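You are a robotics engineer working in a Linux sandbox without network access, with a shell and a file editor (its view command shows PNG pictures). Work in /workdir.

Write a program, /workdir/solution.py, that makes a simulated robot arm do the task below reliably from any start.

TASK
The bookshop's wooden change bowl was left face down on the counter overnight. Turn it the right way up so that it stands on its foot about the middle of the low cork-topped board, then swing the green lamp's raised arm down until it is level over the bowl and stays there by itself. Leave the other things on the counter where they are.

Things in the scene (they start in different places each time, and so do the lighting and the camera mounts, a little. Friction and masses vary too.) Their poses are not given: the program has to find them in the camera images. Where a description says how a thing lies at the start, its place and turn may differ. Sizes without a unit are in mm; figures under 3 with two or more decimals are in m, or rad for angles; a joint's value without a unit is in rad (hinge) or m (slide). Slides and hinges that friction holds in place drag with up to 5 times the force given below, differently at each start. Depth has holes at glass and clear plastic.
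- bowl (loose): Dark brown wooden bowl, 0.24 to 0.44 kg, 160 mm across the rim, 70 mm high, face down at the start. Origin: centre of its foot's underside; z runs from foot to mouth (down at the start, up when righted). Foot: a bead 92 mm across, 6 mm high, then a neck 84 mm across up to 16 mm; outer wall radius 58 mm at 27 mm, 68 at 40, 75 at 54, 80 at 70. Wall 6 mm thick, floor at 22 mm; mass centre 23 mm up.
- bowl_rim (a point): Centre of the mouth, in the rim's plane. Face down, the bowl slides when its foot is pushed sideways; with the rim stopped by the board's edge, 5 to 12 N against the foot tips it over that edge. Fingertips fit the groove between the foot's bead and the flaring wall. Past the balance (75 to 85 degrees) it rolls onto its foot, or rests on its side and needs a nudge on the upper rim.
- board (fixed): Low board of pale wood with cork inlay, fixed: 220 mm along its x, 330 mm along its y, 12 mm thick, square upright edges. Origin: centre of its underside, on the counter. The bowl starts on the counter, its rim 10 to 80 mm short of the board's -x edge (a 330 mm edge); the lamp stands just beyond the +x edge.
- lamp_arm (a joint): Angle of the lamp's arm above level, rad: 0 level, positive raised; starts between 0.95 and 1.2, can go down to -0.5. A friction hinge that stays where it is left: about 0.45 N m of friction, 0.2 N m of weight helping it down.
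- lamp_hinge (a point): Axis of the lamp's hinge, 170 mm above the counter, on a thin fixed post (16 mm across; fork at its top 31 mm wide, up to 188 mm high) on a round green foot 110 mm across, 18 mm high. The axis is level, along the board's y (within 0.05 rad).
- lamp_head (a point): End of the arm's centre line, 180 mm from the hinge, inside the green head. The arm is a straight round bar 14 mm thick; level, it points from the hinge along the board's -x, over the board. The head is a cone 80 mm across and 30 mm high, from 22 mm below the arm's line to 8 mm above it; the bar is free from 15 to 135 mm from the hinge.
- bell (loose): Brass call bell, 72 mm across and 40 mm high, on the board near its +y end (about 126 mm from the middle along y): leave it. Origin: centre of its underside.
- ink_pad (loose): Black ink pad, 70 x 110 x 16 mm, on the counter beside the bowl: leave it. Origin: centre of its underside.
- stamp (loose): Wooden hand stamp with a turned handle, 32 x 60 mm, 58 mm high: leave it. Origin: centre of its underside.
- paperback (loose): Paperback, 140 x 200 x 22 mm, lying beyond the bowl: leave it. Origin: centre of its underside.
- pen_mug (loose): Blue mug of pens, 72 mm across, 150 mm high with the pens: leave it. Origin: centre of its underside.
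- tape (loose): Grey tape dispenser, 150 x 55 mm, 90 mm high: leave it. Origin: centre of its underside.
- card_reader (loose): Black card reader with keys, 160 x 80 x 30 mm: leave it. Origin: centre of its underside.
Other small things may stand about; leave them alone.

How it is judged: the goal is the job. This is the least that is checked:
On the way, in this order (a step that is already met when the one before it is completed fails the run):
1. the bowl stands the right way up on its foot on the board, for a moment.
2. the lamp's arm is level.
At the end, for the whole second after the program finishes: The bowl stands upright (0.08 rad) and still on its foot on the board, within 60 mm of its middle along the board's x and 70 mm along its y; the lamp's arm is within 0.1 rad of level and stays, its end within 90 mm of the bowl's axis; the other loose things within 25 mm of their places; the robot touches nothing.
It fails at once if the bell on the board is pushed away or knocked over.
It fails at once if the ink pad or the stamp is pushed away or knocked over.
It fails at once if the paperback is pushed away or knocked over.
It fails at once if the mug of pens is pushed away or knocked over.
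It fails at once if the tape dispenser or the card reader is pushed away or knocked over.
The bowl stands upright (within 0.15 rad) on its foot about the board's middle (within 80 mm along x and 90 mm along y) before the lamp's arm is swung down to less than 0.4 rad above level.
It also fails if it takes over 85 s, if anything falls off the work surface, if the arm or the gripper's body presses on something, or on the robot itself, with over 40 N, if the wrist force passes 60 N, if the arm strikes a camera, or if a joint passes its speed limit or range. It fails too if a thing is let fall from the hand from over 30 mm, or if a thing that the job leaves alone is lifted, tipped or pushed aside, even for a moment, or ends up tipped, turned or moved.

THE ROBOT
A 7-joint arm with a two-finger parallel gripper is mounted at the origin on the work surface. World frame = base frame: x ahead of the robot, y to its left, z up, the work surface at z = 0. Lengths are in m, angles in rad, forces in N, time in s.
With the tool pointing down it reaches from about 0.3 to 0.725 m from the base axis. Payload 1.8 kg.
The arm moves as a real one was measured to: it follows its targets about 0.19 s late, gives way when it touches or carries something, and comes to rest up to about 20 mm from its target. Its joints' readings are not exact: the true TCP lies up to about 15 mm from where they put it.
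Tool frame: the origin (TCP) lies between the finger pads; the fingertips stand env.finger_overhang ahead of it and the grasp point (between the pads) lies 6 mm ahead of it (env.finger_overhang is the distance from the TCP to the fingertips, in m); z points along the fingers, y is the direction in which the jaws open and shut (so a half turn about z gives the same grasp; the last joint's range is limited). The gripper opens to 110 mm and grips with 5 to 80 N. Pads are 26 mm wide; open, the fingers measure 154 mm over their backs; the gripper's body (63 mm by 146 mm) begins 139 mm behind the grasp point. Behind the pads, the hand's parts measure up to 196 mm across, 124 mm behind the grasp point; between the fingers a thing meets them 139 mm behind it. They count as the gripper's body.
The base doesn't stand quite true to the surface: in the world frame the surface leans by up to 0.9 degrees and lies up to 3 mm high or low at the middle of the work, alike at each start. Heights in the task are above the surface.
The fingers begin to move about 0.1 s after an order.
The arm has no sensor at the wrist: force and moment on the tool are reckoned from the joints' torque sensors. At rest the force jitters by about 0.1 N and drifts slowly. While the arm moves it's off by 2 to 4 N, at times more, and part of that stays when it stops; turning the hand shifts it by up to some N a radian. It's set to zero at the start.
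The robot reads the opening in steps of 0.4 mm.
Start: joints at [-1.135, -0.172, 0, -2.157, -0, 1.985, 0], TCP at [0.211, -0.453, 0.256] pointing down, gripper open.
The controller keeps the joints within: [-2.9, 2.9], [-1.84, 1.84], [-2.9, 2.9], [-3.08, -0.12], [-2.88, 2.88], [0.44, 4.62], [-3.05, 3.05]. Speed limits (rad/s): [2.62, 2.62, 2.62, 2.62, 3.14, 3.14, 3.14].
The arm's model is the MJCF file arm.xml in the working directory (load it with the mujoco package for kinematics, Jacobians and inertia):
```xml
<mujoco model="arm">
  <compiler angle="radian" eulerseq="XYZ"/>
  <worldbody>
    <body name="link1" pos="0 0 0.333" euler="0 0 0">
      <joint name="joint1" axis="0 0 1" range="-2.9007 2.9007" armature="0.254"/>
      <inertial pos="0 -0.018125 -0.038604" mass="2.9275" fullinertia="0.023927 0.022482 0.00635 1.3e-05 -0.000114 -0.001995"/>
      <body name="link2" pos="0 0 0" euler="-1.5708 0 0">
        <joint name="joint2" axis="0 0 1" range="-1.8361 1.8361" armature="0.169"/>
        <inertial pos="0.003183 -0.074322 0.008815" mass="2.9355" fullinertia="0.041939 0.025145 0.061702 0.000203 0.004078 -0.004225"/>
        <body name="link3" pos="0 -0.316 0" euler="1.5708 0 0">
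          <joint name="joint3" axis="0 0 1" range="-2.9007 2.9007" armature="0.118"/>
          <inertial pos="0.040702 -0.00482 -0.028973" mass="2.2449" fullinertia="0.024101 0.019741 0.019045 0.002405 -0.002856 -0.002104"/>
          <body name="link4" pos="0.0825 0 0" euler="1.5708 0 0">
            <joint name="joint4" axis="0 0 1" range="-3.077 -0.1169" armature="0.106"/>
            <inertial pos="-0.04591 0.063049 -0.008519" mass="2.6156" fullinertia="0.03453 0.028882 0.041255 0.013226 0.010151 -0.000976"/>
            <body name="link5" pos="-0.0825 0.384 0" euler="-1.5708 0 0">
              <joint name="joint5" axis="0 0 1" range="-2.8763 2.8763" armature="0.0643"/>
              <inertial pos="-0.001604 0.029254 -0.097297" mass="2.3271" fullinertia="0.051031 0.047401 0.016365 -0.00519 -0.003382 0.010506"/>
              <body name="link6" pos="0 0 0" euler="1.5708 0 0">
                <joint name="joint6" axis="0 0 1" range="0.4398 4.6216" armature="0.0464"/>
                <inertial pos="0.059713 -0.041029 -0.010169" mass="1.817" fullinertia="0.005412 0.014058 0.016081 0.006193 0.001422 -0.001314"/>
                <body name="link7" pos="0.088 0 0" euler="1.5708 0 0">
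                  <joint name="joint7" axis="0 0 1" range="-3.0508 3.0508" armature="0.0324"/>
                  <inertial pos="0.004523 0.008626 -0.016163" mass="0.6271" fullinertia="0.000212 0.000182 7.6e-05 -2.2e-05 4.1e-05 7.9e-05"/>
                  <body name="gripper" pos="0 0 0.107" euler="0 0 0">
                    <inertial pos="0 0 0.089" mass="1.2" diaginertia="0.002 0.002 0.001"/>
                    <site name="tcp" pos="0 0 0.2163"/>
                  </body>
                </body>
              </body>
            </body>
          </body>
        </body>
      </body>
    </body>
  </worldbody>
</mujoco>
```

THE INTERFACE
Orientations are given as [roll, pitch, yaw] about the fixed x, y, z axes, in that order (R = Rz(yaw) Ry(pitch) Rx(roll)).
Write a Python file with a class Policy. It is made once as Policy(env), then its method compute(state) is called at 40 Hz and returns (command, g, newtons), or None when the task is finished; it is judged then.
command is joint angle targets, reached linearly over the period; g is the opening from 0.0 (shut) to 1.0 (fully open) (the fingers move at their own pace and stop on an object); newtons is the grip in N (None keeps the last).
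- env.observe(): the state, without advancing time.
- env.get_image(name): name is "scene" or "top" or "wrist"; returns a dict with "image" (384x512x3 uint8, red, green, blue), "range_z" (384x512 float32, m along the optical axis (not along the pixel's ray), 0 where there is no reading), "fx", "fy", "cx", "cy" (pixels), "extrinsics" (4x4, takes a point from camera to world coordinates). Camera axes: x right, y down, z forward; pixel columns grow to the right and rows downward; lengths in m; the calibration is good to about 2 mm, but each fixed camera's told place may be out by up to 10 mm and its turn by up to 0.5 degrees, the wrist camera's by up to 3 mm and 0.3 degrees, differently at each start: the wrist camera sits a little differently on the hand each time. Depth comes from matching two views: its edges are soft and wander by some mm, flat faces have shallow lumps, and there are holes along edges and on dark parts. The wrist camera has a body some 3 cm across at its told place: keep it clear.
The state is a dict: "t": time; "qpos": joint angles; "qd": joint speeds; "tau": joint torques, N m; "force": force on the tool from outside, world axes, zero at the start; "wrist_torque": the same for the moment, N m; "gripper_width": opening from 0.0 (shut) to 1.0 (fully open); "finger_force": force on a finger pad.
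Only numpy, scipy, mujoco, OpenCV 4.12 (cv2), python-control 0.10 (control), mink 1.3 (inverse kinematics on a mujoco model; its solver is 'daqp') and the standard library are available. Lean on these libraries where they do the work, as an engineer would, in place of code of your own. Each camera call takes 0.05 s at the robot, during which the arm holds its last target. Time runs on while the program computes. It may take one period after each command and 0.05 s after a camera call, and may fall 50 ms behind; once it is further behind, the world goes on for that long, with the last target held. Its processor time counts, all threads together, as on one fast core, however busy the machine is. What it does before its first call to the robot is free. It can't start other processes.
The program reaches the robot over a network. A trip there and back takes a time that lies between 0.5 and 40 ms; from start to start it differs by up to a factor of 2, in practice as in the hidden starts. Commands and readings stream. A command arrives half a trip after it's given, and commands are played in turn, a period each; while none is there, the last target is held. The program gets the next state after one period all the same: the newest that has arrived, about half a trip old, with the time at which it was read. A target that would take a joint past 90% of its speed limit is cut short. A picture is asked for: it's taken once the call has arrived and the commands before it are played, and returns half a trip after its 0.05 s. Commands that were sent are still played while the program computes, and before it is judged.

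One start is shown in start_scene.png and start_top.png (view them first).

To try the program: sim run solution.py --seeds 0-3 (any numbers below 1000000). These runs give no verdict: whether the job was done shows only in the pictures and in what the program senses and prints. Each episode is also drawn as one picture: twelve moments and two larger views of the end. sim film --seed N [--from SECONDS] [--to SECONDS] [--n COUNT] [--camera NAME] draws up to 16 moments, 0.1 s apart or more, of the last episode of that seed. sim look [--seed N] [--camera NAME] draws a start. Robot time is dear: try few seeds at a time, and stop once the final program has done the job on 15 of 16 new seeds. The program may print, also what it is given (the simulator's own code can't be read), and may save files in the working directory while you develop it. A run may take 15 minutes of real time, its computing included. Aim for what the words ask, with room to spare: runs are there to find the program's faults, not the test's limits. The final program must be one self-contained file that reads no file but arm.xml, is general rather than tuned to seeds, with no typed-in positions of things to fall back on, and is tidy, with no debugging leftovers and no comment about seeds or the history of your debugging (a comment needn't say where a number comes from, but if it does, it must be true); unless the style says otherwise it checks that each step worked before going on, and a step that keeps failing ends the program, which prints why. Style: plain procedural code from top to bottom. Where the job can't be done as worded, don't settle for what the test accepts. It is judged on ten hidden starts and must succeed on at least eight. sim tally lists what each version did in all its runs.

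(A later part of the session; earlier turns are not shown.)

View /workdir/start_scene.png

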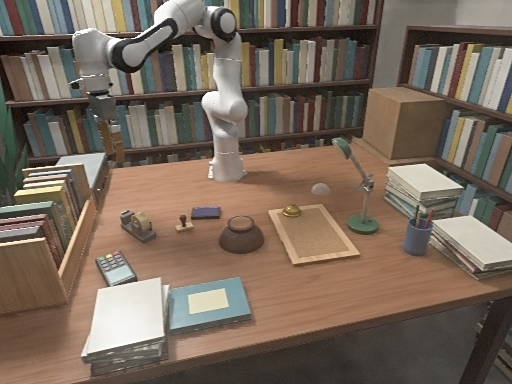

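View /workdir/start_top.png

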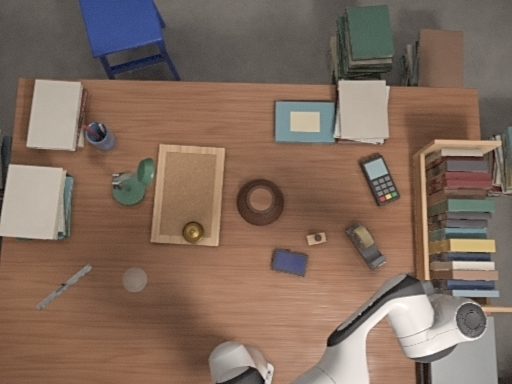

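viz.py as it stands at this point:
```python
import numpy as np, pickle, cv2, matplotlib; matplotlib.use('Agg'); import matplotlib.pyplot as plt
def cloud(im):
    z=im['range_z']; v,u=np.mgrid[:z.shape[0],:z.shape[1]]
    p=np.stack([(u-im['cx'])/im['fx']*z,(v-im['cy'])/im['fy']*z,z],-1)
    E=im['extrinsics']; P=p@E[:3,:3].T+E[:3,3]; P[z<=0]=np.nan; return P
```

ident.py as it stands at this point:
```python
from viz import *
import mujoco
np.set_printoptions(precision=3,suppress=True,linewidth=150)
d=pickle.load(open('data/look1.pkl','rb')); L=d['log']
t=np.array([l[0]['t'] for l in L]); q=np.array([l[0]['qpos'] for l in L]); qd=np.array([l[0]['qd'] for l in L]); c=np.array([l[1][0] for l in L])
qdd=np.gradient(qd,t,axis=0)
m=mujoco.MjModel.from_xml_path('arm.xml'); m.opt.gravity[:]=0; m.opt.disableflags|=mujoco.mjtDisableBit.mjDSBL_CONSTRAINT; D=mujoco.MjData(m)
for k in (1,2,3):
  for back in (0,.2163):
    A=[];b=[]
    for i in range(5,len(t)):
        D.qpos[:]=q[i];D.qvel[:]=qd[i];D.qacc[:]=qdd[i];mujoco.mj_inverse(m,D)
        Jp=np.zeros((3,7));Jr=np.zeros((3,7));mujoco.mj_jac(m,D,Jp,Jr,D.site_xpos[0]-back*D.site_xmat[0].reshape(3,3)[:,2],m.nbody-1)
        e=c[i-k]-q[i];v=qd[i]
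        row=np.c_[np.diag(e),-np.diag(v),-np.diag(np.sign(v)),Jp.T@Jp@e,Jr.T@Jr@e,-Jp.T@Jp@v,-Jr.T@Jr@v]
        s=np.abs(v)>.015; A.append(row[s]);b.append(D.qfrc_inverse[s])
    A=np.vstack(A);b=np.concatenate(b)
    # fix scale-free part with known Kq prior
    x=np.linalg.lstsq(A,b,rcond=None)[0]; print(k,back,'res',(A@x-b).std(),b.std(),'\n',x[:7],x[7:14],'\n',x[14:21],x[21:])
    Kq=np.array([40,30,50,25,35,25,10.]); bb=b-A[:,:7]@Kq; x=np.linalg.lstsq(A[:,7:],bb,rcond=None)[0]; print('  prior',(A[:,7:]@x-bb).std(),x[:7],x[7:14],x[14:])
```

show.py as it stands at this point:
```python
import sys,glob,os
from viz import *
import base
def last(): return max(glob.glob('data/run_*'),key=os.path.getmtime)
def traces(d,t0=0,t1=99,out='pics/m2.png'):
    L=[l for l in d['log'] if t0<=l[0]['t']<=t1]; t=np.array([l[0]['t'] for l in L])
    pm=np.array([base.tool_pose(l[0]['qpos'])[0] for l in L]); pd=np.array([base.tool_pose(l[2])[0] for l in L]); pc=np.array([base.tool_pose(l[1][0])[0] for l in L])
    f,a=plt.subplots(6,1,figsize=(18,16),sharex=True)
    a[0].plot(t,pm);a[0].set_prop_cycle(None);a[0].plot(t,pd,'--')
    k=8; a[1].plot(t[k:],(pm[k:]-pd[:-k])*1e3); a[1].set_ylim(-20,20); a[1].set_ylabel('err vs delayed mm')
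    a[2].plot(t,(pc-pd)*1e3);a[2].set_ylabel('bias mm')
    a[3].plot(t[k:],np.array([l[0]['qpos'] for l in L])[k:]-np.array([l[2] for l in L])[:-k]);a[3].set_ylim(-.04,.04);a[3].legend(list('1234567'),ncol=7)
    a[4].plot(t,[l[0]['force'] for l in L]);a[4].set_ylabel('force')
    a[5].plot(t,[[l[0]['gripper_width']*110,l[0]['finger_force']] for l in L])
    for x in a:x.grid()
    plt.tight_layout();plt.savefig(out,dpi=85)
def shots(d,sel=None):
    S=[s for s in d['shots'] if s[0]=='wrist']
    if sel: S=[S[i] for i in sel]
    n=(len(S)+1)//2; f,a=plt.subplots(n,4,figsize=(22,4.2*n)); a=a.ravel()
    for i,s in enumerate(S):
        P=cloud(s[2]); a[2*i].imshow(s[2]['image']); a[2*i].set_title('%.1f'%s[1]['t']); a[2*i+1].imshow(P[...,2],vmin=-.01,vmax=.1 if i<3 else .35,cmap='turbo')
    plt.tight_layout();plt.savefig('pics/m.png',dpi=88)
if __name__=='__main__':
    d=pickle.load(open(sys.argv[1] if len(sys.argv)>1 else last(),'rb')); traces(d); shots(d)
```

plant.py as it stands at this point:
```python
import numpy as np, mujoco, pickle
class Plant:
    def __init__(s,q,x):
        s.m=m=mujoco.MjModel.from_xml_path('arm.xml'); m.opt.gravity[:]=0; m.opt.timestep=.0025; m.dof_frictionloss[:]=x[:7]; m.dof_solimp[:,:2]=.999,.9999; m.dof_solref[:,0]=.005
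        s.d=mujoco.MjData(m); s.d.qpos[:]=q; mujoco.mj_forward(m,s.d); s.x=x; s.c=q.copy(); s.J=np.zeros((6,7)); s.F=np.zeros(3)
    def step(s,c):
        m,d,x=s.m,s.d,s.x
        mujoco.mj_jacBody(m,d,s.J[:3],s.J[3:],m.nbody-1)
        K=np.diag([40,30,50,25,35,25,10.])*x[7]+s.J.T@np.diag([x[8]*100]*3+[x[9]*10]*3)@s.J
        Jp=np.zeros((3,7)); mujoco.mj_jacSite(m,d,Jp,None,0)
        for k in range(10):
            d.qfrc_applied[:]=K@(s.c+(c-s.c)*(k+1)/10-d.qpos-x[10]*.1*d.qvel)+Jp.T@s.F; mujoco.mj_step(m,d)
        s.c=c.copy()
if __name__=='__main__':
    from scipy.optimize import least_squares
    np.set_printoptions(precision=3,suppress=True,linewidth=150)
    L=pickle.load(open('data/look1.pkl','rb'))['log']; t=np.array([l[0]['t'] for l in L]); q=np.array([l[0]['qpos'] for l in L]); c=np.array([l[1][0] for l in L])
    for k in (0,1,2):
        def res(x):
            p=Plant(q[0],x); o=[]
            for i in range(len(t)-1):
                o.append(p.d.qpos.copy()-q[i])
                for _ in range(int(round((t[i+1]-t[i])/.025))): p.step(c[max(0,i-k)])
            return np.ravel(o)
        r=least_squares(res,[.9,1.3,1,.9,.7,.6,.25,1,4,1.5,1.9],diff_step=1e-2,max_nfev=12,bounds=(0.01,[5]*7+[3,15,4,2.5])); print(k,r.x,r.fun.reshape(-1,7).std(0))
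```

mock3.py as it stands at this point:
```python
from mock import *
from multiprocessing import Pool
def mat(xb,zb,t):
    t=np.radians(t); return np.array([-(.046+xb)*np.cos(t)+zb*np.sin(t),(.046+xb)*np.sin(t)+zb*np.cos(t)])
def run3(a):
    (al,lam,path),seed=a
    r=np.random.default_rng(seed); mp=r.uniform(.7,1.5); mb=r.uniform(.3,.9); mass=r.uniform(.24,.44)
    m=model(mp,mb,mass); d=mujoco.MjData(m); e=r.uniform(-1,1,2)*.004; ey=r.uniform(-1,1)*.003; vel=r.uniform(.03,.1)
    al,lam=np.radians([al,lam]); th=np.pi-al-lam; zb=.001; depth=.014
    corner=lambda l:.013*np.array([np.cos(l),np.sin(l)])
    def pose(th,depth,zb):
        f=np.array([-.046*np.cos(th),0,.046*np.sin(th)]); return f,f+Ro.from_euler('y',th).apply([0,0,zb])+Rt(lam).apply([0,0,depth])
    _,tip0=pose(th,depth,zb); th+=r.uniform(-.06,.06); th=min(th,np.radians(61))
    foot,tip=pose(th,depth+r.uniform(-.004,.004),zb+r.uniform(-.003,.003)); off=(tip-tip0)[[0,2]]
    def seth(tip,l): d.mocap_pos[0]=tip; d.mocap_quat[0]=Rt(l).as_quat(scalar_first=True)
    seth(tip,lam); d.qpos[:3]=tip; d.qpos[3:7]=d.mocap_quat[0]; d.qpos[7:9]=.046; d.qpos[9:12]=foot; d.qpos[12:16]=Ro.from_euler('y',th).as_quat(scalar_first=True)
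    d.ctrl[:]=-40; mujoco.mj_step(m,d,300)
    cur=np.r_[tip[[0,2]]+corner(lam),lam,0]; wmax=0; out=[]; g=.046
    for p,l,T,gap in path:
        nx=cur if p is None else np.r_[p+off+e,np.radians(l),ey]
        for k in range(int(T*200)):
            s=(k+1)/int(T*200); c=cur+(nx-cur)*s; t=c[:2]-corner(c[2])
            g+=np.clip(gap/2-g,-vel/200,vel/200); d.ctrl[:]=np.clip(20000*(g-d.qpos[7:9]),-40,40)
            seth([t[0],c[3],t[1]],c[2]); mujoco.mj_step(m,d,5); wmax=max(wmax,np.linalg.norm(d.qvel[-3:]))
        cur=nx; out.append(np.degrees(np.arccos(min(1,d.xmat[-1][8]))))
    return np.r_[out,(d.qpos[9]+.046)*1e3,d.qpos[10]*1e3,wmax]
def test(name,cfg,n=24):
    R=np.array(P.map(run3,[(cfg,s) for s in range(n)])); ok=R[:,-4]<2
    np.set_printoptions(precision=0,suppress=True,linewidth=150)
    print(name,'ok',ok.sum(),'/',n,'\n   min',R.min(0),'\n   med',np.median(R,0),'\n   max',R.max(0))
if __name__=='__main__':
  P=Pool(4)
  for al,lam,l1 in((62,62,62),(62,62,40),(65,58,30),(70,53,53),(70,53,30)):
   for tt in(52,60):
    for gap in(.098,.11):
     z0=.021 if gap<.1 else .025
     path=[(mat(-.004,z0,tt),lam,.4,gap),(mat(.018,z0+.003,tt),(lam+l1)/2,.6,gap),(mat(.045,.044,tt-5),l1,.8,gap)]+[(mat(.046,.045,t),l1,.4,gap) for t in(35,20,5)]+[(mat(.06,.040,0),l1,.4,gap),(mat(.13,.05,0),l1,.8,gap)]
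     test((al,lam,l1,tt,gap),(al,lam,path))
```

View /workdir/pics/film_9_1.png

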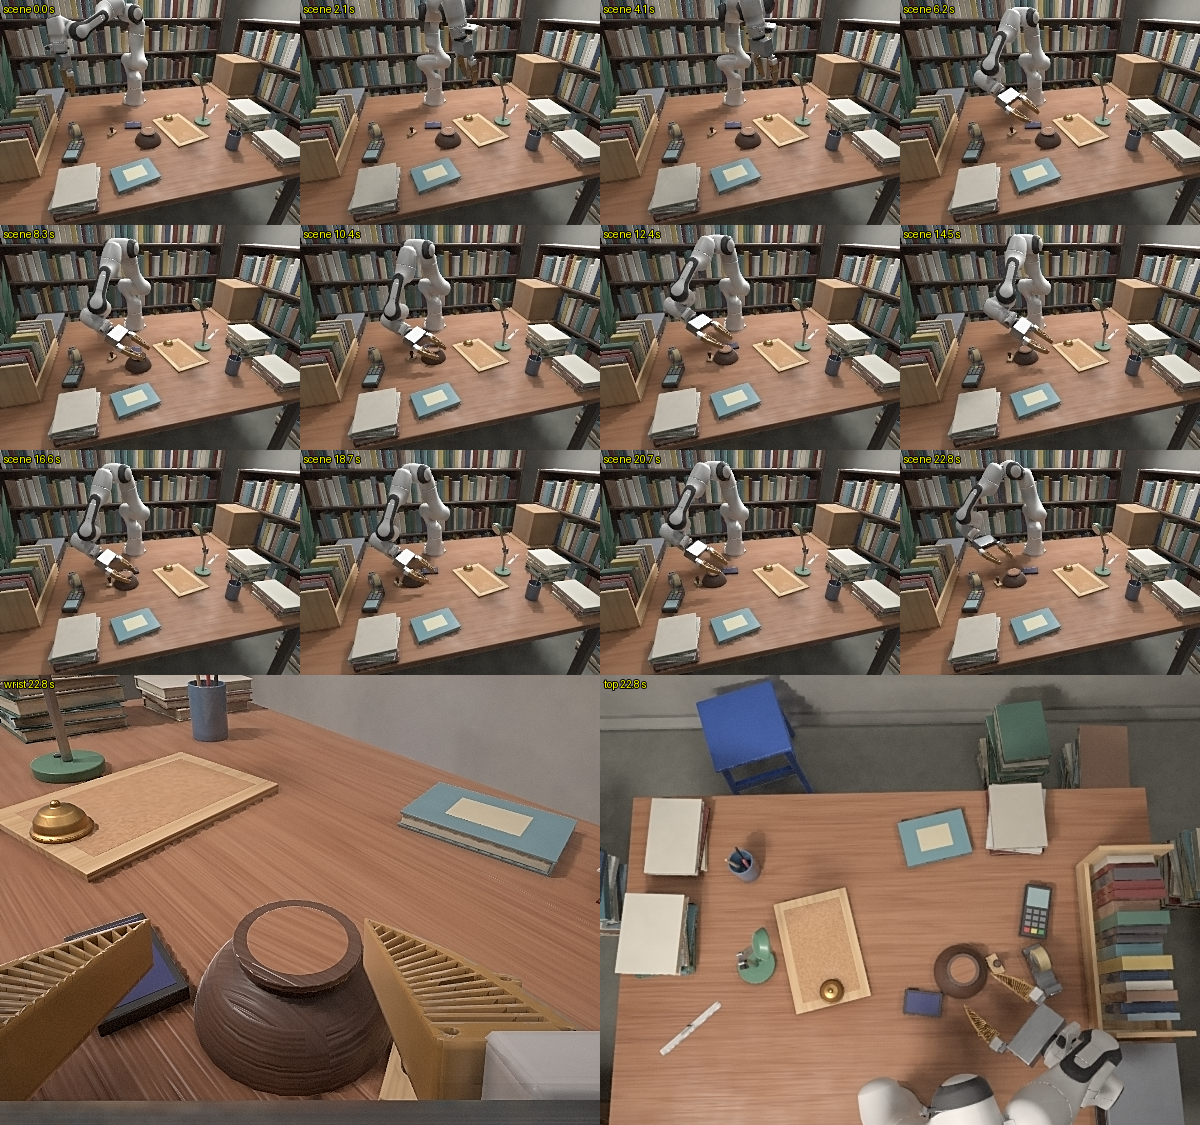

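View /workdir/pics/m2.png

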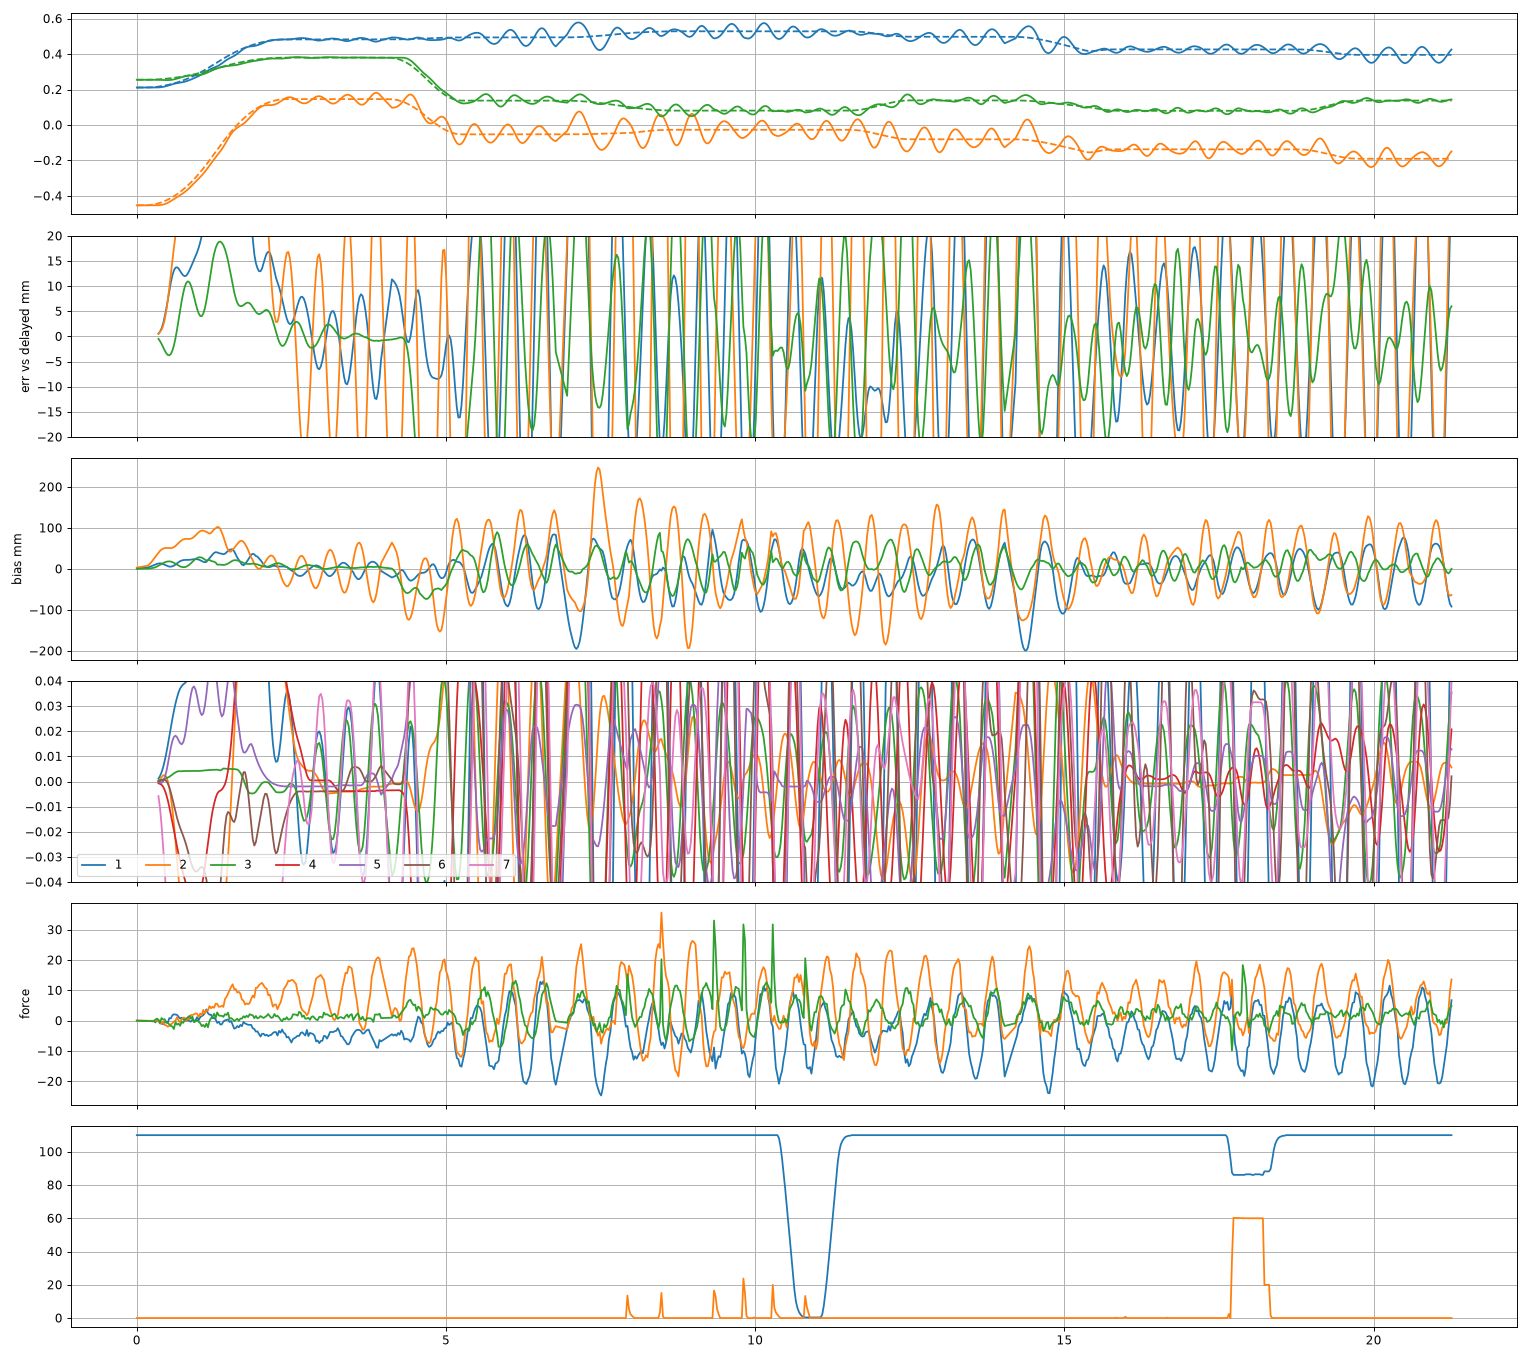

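```bash
cd /workdir; cp data/run_5563.pkl data/osc.pkl; cat > ident.py <<'E'
from viz import *
import mujoco
np.set_printoptions(precision=2,suppress=True,linewidth=170)
L=pickle.load(open('data/osc.pkl','rb'))['log']; L=[l for l in L if l[0]['t']<7.8 or 12<l[0]['t']<15.5 or l[0]['t']>19]
t=np.array([l[0]['t'] for l in L]); q=np.array([l[0]['qpos'] for l in L]); qd=np.array([l[0]['qd'] for l in L]); c=np.array([l[1][0] for l in L])
qdd=np.gradient(qd,t,axis=0)
m=mujoco.MjModel.from_xml_path('arm.xml'); m.opt.gravity[:]=0; m.opt.disableflags|=mujoco.mjtDisableBit.mjDSBL_CONSTRAINT; D=mujoco.MjData(m)
for k in (1,2,2.5,3,3.5,4,5):
  for back in (.2163,):
    A=[];b=[]
    for i in range(7,len(t)-2):
        if t[i+1]-t[i-7]>.21: continue
        D.qpos[:]=q[i];D.qvel[:]=qd[i];D.qacc[:]=qdd[i];mujoco.mj_inverse(m,D)
        Jp=np.zeros((3,7));Jr=np.zeros((3,7));mujoco.mj_jac(m,D,Jp,Jr,D.site_xpos[0]-back*D.site_xmat[0].reshape(3,3)[:,2],m.nbody-1)
        e=(c[i-int(k)]+c[i-int(k+.5)])/2-q[i];v=qd[i]
        row=np.c_[np.diag(e),-np.diag(v),-np.diag(np.sign(v)),Jp.T@Jp@e,Jr.T@Jr@e,-Jp.T@Jp@v,-Jr.T@Jr@v]
        s=np.abs(v)>.03; A.append(row[s]);b.append(D.qfrc_inverse[s])
    A=np.vstack(A);b=np.concatenate(b)
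    x=np.linalg.lstsq(A,b,rcond=None)[0]; print(k,back,'res',(A@x-b).std(),b.std(),'\n',x[:7],x[7:14],'\n',x[14:21],x[21:])
E
python ident.py
```

```text
1 0.2163 res 4.451456607027356 11.622686977341814 
 [30.48 26.22 61.12  5.47 11.24  5.01  2.89] [ 1.8   5.33 -1.89  1.95 -1.18 -1.18 -0.09] 
 [ 0.78  1.12 -3.06 -0.32  1.7   0.22  0.23] [154.76   0.87  -9.26   1.39]
2 0.2163 res 4.020376837787521 11.622686977341814 
 [29.57 30.87 51.21  7.2  11.7   5.53  3.1 ] [ 2.6   5.77  1.3   1.59 -0.02 -0.7   0.18] 
 [ 0.68  1.13 -2.93 -0.1   1.17  0.26  0.23] [160.18   3.28  -0.89   1.3 ]
2.5 0.2163 res 3.905621898473959 11.622686977341814 
 [29.91 33.86 50.07  8.38 12.13  5.95  3.42] [ 3.13  6.1   2.67  1.48  0.52 -0.44  0.3 ] 
 [ 0.64  1.19 -2.86 -0.    0.9   0.28  0.22] [163.96   4.43   3.22   1.25]
3 0.2163 res 3.8142207376279664 11.622686977341814 
 [30.18 36.94 49.08  9.56 12.33  6.44  3.84] [ 3.69  6.46  4.    1.37  1.01 -0.13  0.43] 
 [ 0.57  1.27 -2.79  0.11  0.61  0.29  0.2 ] [167.62   5.57   7.56   1.21]
3.5 0.2163 res 3.8286050074043168 11.622686977341814 
 [31.35 40.76 51.58 11.16 12.76  7.2   4.47] [4.4  6.92 5.53 1.34 1.48 0.16 0.56] 
 [ 0.48  1.39 -2.78  0.21  0.32  0.31  0.18] [172.72   6.8   11.62   1.17]
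4 0.2163 res 3.88613590022754 11.622686977341814 
 [32.58 44.69 54.8  12.8  12.28  8.15  5.15] [5.2  7.4  7.24 1.32 1.8  0.51 0.7 ] 
 [ 0.37  1.53 -2.76  0.31  0.01  0.33  0.15] [178.05   7.88  15.99   1.09]
5 0.2163 res 4.325265148901169 11.622686977341814 
 [38.19 54.21 73.7  17.27  7.03 10.68  6.77] [ 7.55  8.51 12.04  1.44  1.81  1.2   0.98] 
 [-0.08  1.92 -2.86  0.47 -0.64  0.35  0.07] [189.86   9.5   23.97   0.76]
```

```bash
cd /workdir; python - <<'E'
s=open('ident.py').read()
s=s.replace("['log']; L=[l","['log']\nvm=np.array([2.62]*4+[3.14]*3)*.9*.025; p=L[0][1][0]; LL=[]\nfor l in L:\n    p=p+np.clip(l[1][0]-p,-vm,vm); LL.append((l[0],(p,)))\nL=LL; L=[l")
s=s.replace("for back in (.2163,)","for back in (0,.2163,)").replace("(1,2,2.5,3,3.5,4,5)","(1,2,2.5,3,3.5,4)")
open('ident.py','w').write(s)
E
python ident.py; python - <<'E'
from viz import *
L=pickle.load(open('data/osc.pkl','rb'))['log'][:260]
t=np.array([l[0]['t'] for l in L]); q=np.array([l[0]['qpos'] for l in L]); qd=np.array([l[0]['qd'] for l in L]); c=np.array([l[1][0] for l in L]); r=np.array([l[2] for l in L])
f,a=plt.subplots(7,1,figsize=(18,16))
for j in range(7): a[j].plot(t,c[:,j]-r[:,j],'.-',t,q[:,j]-r[:,j],'.-');a[j].grid()
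plt.tight_layout();plt.savefig('pics/m.png',dpi=85)
E
```

View /workdir/pics/m.png

```text
1 0 res 4.505452858064636 11.622686977341814 
 [50.28 39.8  92.71 11.88 15.56  3.18  3.31] [ 3.08  4.75 -8.1  -0.24 -1.08 -1.44  0.08] 
 [ 0.75  2.05 -3.51  0.36  2.66  0.41  0.3 ] [120.65   3.61  -6.03   1.76]
1 0.2163 res 4.107944055234454 11.622686977341814 
 [34.54 22.76 62.02  1.36 12.44  4.58  3.11] [ 3.06  4.89 -1.45  1.92 -1.3  -1.24 -0.11] 
 [ 0.55  0.8  -3.11 -0.44  1.92  0.14  0.25] [178.96   0.95  -7.48   1.58]
2 0 res 3.965784226837293 11.622686977341814 
 [52.44 43.46 84.55 14.97 17.94  3.21  3.68] [ 4.13  5.79 -3.63  0.49  0.46 -0.93  0.32] 
 [ 1.2   2.02 -3.46  0.42  2.11  0.46  0.33] [129.01   6.92  -0.09   1.86]
2 0.2163 res 3.490326820746552 11.622686977341814 
 [33.55 24.78 48.85  1.82 12.87  5.35  3.1 ] [ 3.23  5.05  2.13  1.81 -0.29 -0.78  0.12] 
 [ 1.02  0.68 -2.99 -0.28  1.51  0.21  0.27] [198.43   3.63   1.44   1.54]
2.5 0 res 3.719180966928803 11.622686977341814 
 [54.24 45.52 83.13 16.79 20.13  3.74  4.12] [ 4.82  6.31 -1.64  1.    1.3  -0.68  0.44] 
 [ 1.3   2.04 -3.33  0.45  1.86  0.53  0.34] [137.05   8.85   3.03   1.96]
2.5 0.2163 res 3.2056951709604267 11.622686977341814 
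 [33.55 25.77 44.61  2.11 13.4   6.05  3.29] [ 3.45  5.12  3.54  1.81  0.21 -0.52  0.23] 
 [ 1.12  0.65 -2.88 -0.19  1.3   0.26  0.27] [212.88   5.06   6.34   1.54]
3 0 res 3.503339097699219 11.622686977341814 
 [56.27 47.56 82.44 18.86 21.76  4.29  4.58] [ 5.64  6.87  0.28  1.55  2.05 -0.35  0.56] 
 [ 1.36  2.07 -3.2   0.48  1.56  0.59  0.34] [144.27  10.71   6.51   2.02]
3 0.2163 res 2.9418838724907332 11.622686977341814 
 [33.52 26.69 40.74  2.43 13.2   6.91  3.49] [ 3.7   5.15  4.79  1.77  0.6  -0.18  0.34] 
 [ 1.2   0.65 -2.75 -0.09  1.07  0.31  0.25] [227.78   6.34  11.84   1.5 ]
3.5 0 res 3.2920428044995824 11.622686977341814 
 [58.96 49.7  83.47 21.37 25.17  5.6   5.42] [ 6.69  7.36  2.08  2.2   2.92 -0.03  0.71] 
 [ 1.13  2.11 -2.97  0.53  1.32  0.69  0.35] [157.33  13.28  10.12   2.19]
3.5 0.2163 res 2.6939617309391344 11.622686977341814 
 [33.91 27.4  38.14  2.92 13.63  8.22  3.97] [4.17 5.15 5.81 1.79 1.02 0.17 0.46] 
 [ 0.99  0.66 -2.56  0.02  0.85  0.37  0.25] [249.46   8.05  17.68   1.52]
4 0 res 3.1410974709871957 11.622686977341814 
 [62.25 51.72 85.85 24.37 26.9   7.16  6.22] [7.97 7.85 3.97 2.95 3.53 0.43 0.84] 
 [ 0.82  2.18 -2.71  0.58  1.05  0.79  0.34] [170.56  15.57  14.33   2.26]
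4 0.2163 res 2.4974344855118753 11.622686977341814 
 [34.35 27.78 36.05  3.44 12.01  9.95  4.36] [4.73 5.05 6.79 1.77 1.15 0.64 0.57] 
 [ 0.72  0.7  -2.36  0.15  0.62  0.43  0.21] [273.83   9.3   24.56   1.44]
```

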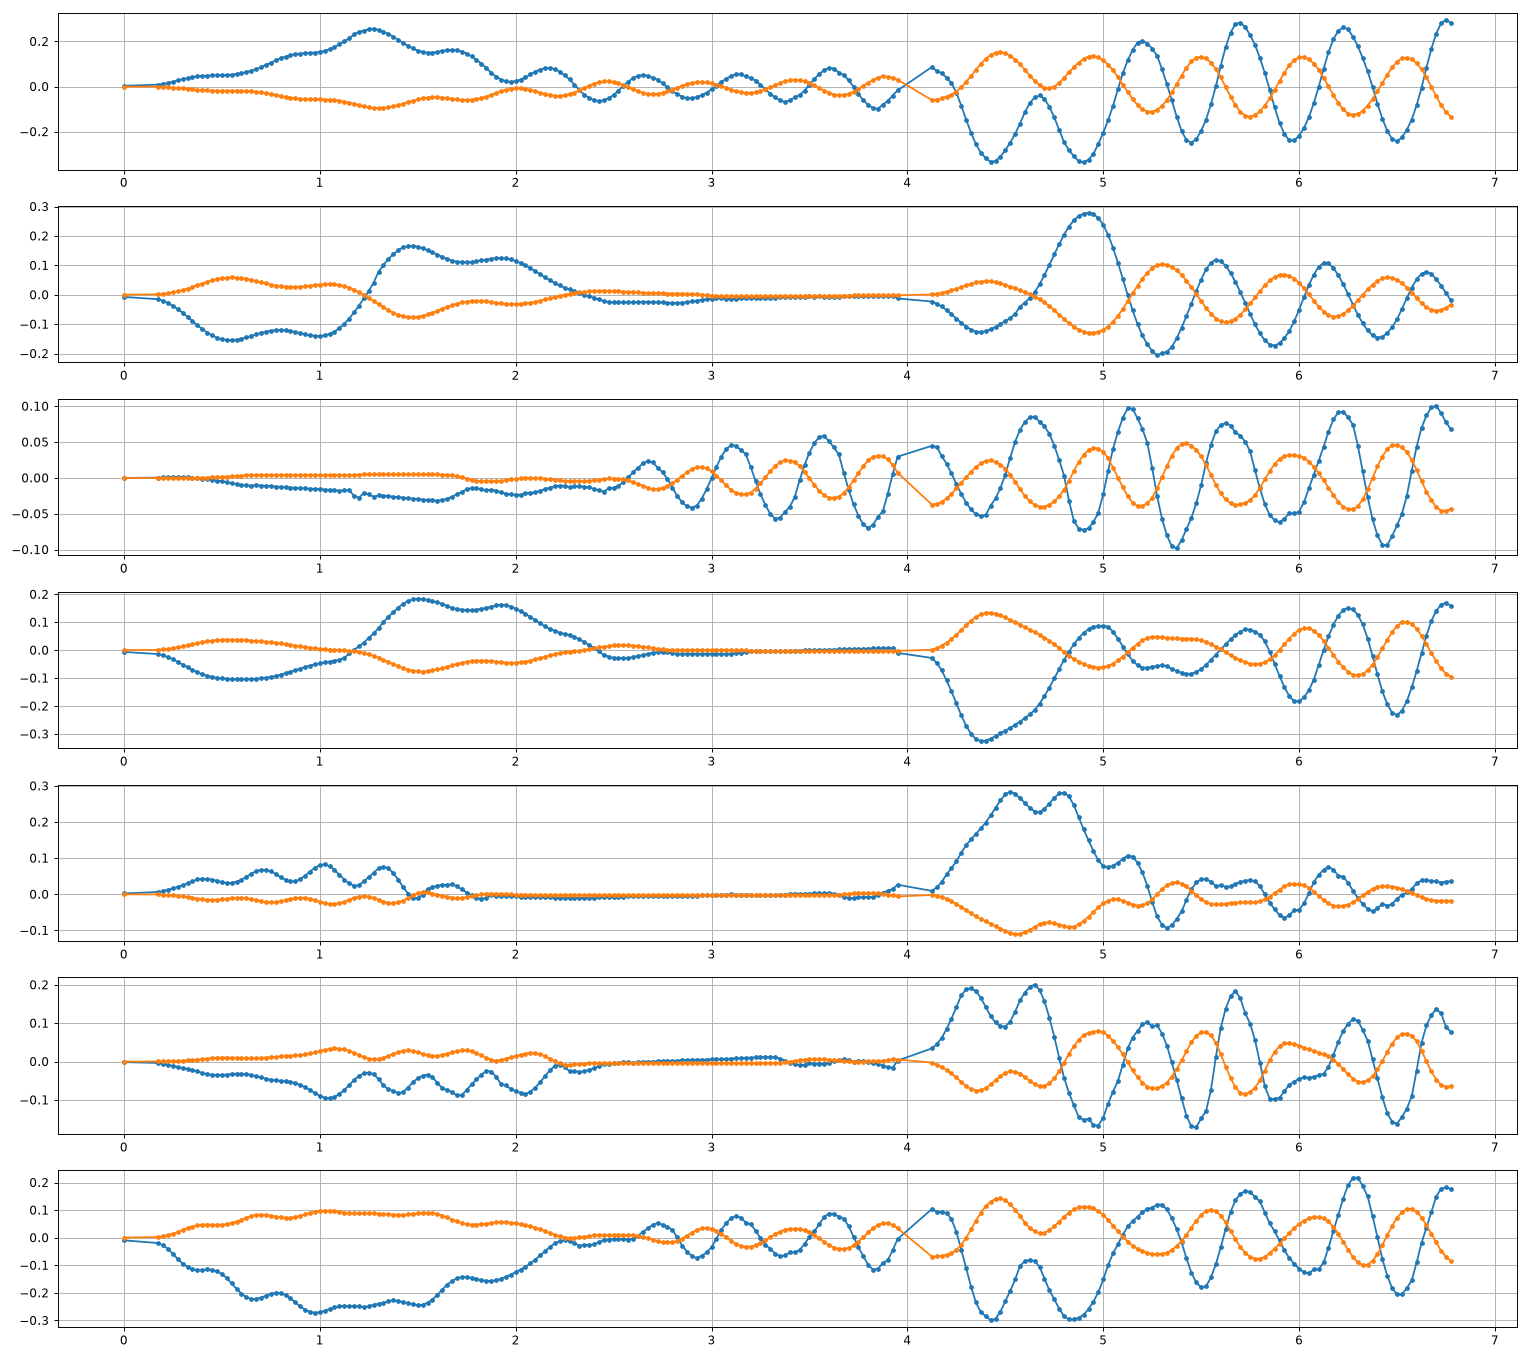

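```bash
cd /workdir; cat > plant.py <<'E'
import numpy as np, mujoco, pickle
VM=np.array([2.62]*4+[3.14]*3)*.9*.025
class Plant:
    # x: friction 7, Kq scale, Dq scale, Kx, Kr, Dx, Dr, delay ticks, filter tau
    def __init__(s,q,x):
        s.m=m=mujoco.MjModel.from_xml_path('arm.xml'); m.opt.gravity[:]=0; m.opt.timestep=.0025; m.dof_frictionloss[:]=x[:7]; m.dof_solimp[:,:2]=.999,.9999; m.dof_solref[:,0]=.005
        s.d=mujoco.MjData(m); s.d.qpos[:]=q; mujoco.mj_forward(m,s.d); s.x=x; s.h=[q.copy()]*12; s.c=q.copy(); s.f=q.copy(); s.J=np.zeros((6,7)); s.F=np.zeros(3)
    def step(s,c):
        m,d,x=s.m,s.d,s.x
        s.h.append(s.h[-1]+np.clip(c-s.h[-1],-VM,VM)); k=int(x[13]); a=x[13]-k; c=(1-a)*s.h[-1-k]+a*s.h[-2-k]
        mujoco.mj_jacBody(m,d,s.J[:3],s.J[3:],m.nbody-1)
        K=np.diag([40,30,50,25,35,25,10.])*x[7]+s.J.T@np.diag([x[9]*100]*3+[x[10]*10]*3)@s.J
        D=np.diag([4,6,5,5,3,2,1.])*x[8]+s.J.T@np.diag([x[11]*10]*3+[x[12]]*3)@s.J
        Jp=np.zeros((3,7)); mujoco.mj_jacSite(m,d,Jp,None,0); ext=Jp.T@s.F; al=1-np.exp(-.25/x[14]*.1)
        for k in range(10):
            s.f+=al*(s.c+(c-s.c)*(k+1)/10-s.f)
            d.qfrc_applied[:]=K@(s.f-d.qpos)-D@d.qvel+ext; mujoco.mj_step(m,d)
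        s.c=c.copy()
def load(f,T):
    L=[l for l in pickle.load(open(f,'rb'))['log'] if l[0]['t']<T]
    return np.array([l[0]['t'] for l in L]),np.array([l[0]['qpos'] for l in L]),np.array([l[1][0] for l in L])
def res(x):
    o=[]
    for t,q,c in DS:
        p=Plant(q[0],x)
        for i in range(len(t)-1):
            o.append(p.d.qpos.copy()-q[i])
            for _ in range(int(round((t[i+1]-t[i])/.025))): p.step(c[i])
    return np.ravel(o)
if __name__=='__main__':
    from scipy.optimize import least_squares
    np.set_printoptions(precision=3,suppress=True,linewidth=150)
    DS=[load('data/look1.pkl',20),load('data/osc.pkl',7.7)]
    r=least_squares(res,[.9,1.3,1,.9,.7,.6,.25,1,1,4,1.5,3.7,2,3.5,.3],diff_step=1e-2,max_nfev=20,bounds=(0.01,[5]*7+[3,3,15,4,10,4,7,2]),loss='soft_l1',f_scale=.005); print(repr(r.x),r.fun.reshape(-1,7).std(0),np.median(np.abs(r.fun.reshape(-1,7)),0))
E
time python plant.py
```

```text
array([0.928, 0.752, 0.572, 0.569, 0.671, 0.634, 0.288, 0.845, 1.046, 3.785, 1.499, 3.508, 1.943, 3.301, 0.227]) [0.011 0.005 0.009 0.006 0.005 0.009 0.011] [0.002 0.01  0.002 0.003 0.001 0.003 0.002]

real	0m25.701s
user	0m28.202s
sys	0m0.135s
```

```bash
cd /workdir; python - <<'E'
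s=open('tune.py').read()
s=s[:s.index('def run(')]+'''
from multiprocessing import Pool
def run(g,dl):
    kp,kd,ki,cf,ff,lag,cs=g
    x=[0.928,0.752,0.572,0.569,0.671,0.634,0.288,0.845,1.046,3.785,1.499,3.508,1.943,dl,0.227]
    p=Plant(Q[0],x); I=np.zeros(7); E=[]; F=np.array(x[:7]); J=np.zeros((6,7)); 
    for i in range(len(Q)):
        j=max(0,i-lag); e=Q[j]-p.d.qpos; I+=ki*DT*e
        mujoco.mj_jacBody(p.m,p.d,J[:3],J[3:],p.m.nbody-1); K=np.diag([40,30,50,25,35,25,10.])+J.T@np.diag([400]*3+[15]*3)@J
        c=Q[i]+ff*V[i]+kp*e+kd*(V[j]-p.d.qvel)+I+np.linalg.solve(K,F*(cf*np.tanh(V[i]/.02)+cs*np.tanh(e/.003)))
        E.append(np.linalg.norm(p.d.site_xpos[0]-tool_pose(Q[j])[0])*1e3); p.F[2]=-4*(i>marks[2][1]); p.step(c)
    E=np.array(E); return np.array([E[a:b].max() for a,b in marks]),np.array([E[b-1] for a,b in marks])
def f(g): return str(g)+''.join('\\n     %s %s'%run(g,dl) for dl in (2.3,3.3,4.8))
G=[(0,0,1.5,0,0,9,0),(0,0,2,.9,0,9,0),(0,0,2,.9,.12,5,0),(.3,0,2.5,.9,.12,5,0),(.5,.03,3,.9,.12,5,0),(.5,.03,3,.5,.12,5,0),(.3,.02,2.5,.7,.12,5,.3),(.3,.02,2.5,.5,.12,5,.5),(.8,.05,3,.7,.12,5,0),(0,0,2.5,.5,.12,5,.5)]
for o in Pool(4).map(f,G): print(o)
'''
open('tune.py','w').write(s)
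E
python tune.py
```

```text
(0, 0, 1.5, 0, 0, 9, 0)
     [ 9.3 10.9  4.2 24.4  9.8  5.6  4.1 10.8  5.5] [4.6 1.1 0.4 7.7 3.6 4.1 1.9 1.8 1.3]
     [12.8 13.4  4.7 28.  11.4  6.6  4.1 11.   6.5] [7.2 2.8 1.8 7.8 4.  4.2 2.7 2.1 1.9]
     [18.7 14.1  5.5 33.8 13.8 10.   4.3 11.   8.9] [11.6  4.3  2.2  9.4  4.7  3.7  3.9  2.2  3.8]
(0, 0, 2, 0.9, 0, 9, 0)
     [ 7.   8.3  3.6 17.1  9.   5.3  4.   6.2  4.3] [3.5 2.3 0.2 4.6 3.7 4.  1.3 2.4 1.6]
     [10.3  8.7  3.3 20.6  9.5  5.6  3.2  6.1  3.7] [5.2 0.5 0.6 4.8 3.9 2.9 1.3 1.7 1.4]
     [15.9 10.1  3.9 25.9 15.2  8.4  3.5  6.5  3.8] [9.3 2.9 1.6 3.7 4.5 1.  1.9 1.8 3.5]
(0, 0, 2, 0.9, 0.12, 5, 0)
     [ 4.9  6.   3.4 14.6  9.9  5.5  3.5  5.   4.3] [3.7 1.3 1.  7.  5.1 2.3 0.4 2.  1.7]
     [ 7.   7.6  4.1 18.9 10.6  6.8  3.   5.5  3.1] [6.5 1.2 1.3 9.7 5.1 0.9 0.6 2.  1.4]
     [12.6 10.3  6.4 25.8 17.9 10.3  4.   5.6  4.1] [10.4  4.2  1.8 12.4  5.1  3.6  2.1  1.6  3.3]
(0.3, 0, 2.5, 0.9, 0.12, 5, 0)
     [ 3.6  4.9  2.9 13.   8.2  4.5  3.9  4.7  3.5] [2.4 1.3 1.1 4.6 3.3 1.7 0.6 1.6 1.2]
     [ 5.2  5.5  4.1 15.6  8.4  5.7  4.9  4.6  2.8] [4.2 0.5 2.3 8.1 3.5 0.7 0.2 1.5 0.9]
     [ 8.7  6.8  6.4 20.9 14.4  8.7  6.   3.9  2.7] [ 6.9  2.2  2.4 14.   4.8  3.   1.6  2.2  2.1]
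(0.5, 0.03, 3, 0.9, 0.12, 5, 0)
     [ 2.9  4.5  2.3 11.8  6.5  4.   3.1  4.2  3.1] [1.9 1.2 0.9 2.9 3.2 1.4 0.5 1.3 0.3]
     [ 4.4  4.9  3.5 14.1  6.5  5.2  4.4  4.4  2.6] [2.9 0.5 2.  5.6 3.2 0.6 0.6 1.4 0.6]
     [ 7.3  5.6  5.6 19.  10.5  7.9  5.6  4.2  2.5] [ 5.3  1.3  2.4 10.5  3.2  2.   0.8  1.9  1.7]
(0.5, 0.03, 3, 0.5, 0.12, 5, 0)
     [ 3.6  6.9  2.1 13.4  6.7  4.6  3.2  5.7  3.5] [1.8 1.3 1.3 3.3 2.9 1.5 0.4 1.7 0.3]
     [ 5.   7.3  3.2 15.9  6.9  6.7  4.5  5.7  4. ] [3.6 0.4 1.9 5.8 3.  0.6 0.4 1.6 0.6]
     [ 7.8  8.7  5.5 20.3 10.5  8.   5.1  5.2  4.5] [ 5.9  1.5  3.1 10.5  3.2  3.   1.6  1.9  1.6]
(0.3, 0.02, 2.5, 0.7, 0.12, 5, 0.3)
     [ 3.   4.8  2.9 13.1  7.1  4.5  3.   4.5  3. ] [1.6 1.2 0.4 3.5 2.7 1.9 0.8 1.8 0.6]
     [ 4.6  5.3  3.3 16.2  7.9  6.3  5.2  4.8  2.4] [3.4 1.4 1.4 6.7 2.5 2.1 0.5 2.1 0.8]
     [ 7.9  6.2  5.3 20.8 12.2  8.4  5.2  5.2  4. ] [ 6.4  0.9  2.4 12.   3.4  0.9  0.5  1.8  1.5]
(0.3, 0.02, 2.5, 0.5, 0.12, 5, 0.5)
     [ 3.8  5.5  2.7 13.6  6.5  4.9  2.9  4.9  2.3] [1.3 0.8 0.4 2.7 2.1 2.9 0.4 1.9 0.1]
     [ 5.8  5.4  4.1 16.7  7.7  6.9  4.7  4.5  2.2] [2.1 0.6 0.9 6.  2.4 1.1 1.1 1.4 1.1]
     [ 8.7  7.8  4.2 20.6 12.3  8.9  5.   5.7  5.7] [ 5.4  1.1  1.6 12.3  2.9  1.1  1.3  2.   2. ]
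(0.8, 0.05, 3, 0.7, 0.12, 5, 0)
     [ 2.6  5.2  2.7 11.6  5.4  3.9  2.4  4.6  2.9] [1.4 1.2 0.8 1.3 2.8 1.2 0.5 1.5 0.3]
     [ 3.8  5.8  2.6 13.9  5.2  5.1  3.   4.5  3.1] [2.7 0.6 1.5 2.8 2.4 0.5 0.2 1.5 0.6]
     [ 6.7  6.3  4.8 18.2  6.1  7.4  5.4  4.3  3.2] [4.1 1.  1.9 6.2 2.2 1.4 0.7 1.6 1.8]
(0, 0, 2.5, 0.5, 0.12, 5, 0.5)
     [ 4.5  5.5  3.2 15.1 10.3  5.9  4.7  6.1  3.1] [2.2 0.7 0.9 6.9 1.9 3.  1.2 1.5 0.3]
     [ 6.7  6.2  4.3 18.3 11.2  7.2  5.7  7.   3.1] [ 4.   1.1  1.6 11.1  2.8  1.7  1.1  1.8  0.9]
     [12.   8.5  6.1 21.1 17.7 10.1  7.2  6.4  4. ] [ 8.7  2.5  1.5 15.4  5.6  3.1  1.7  1.2  1. ]
```

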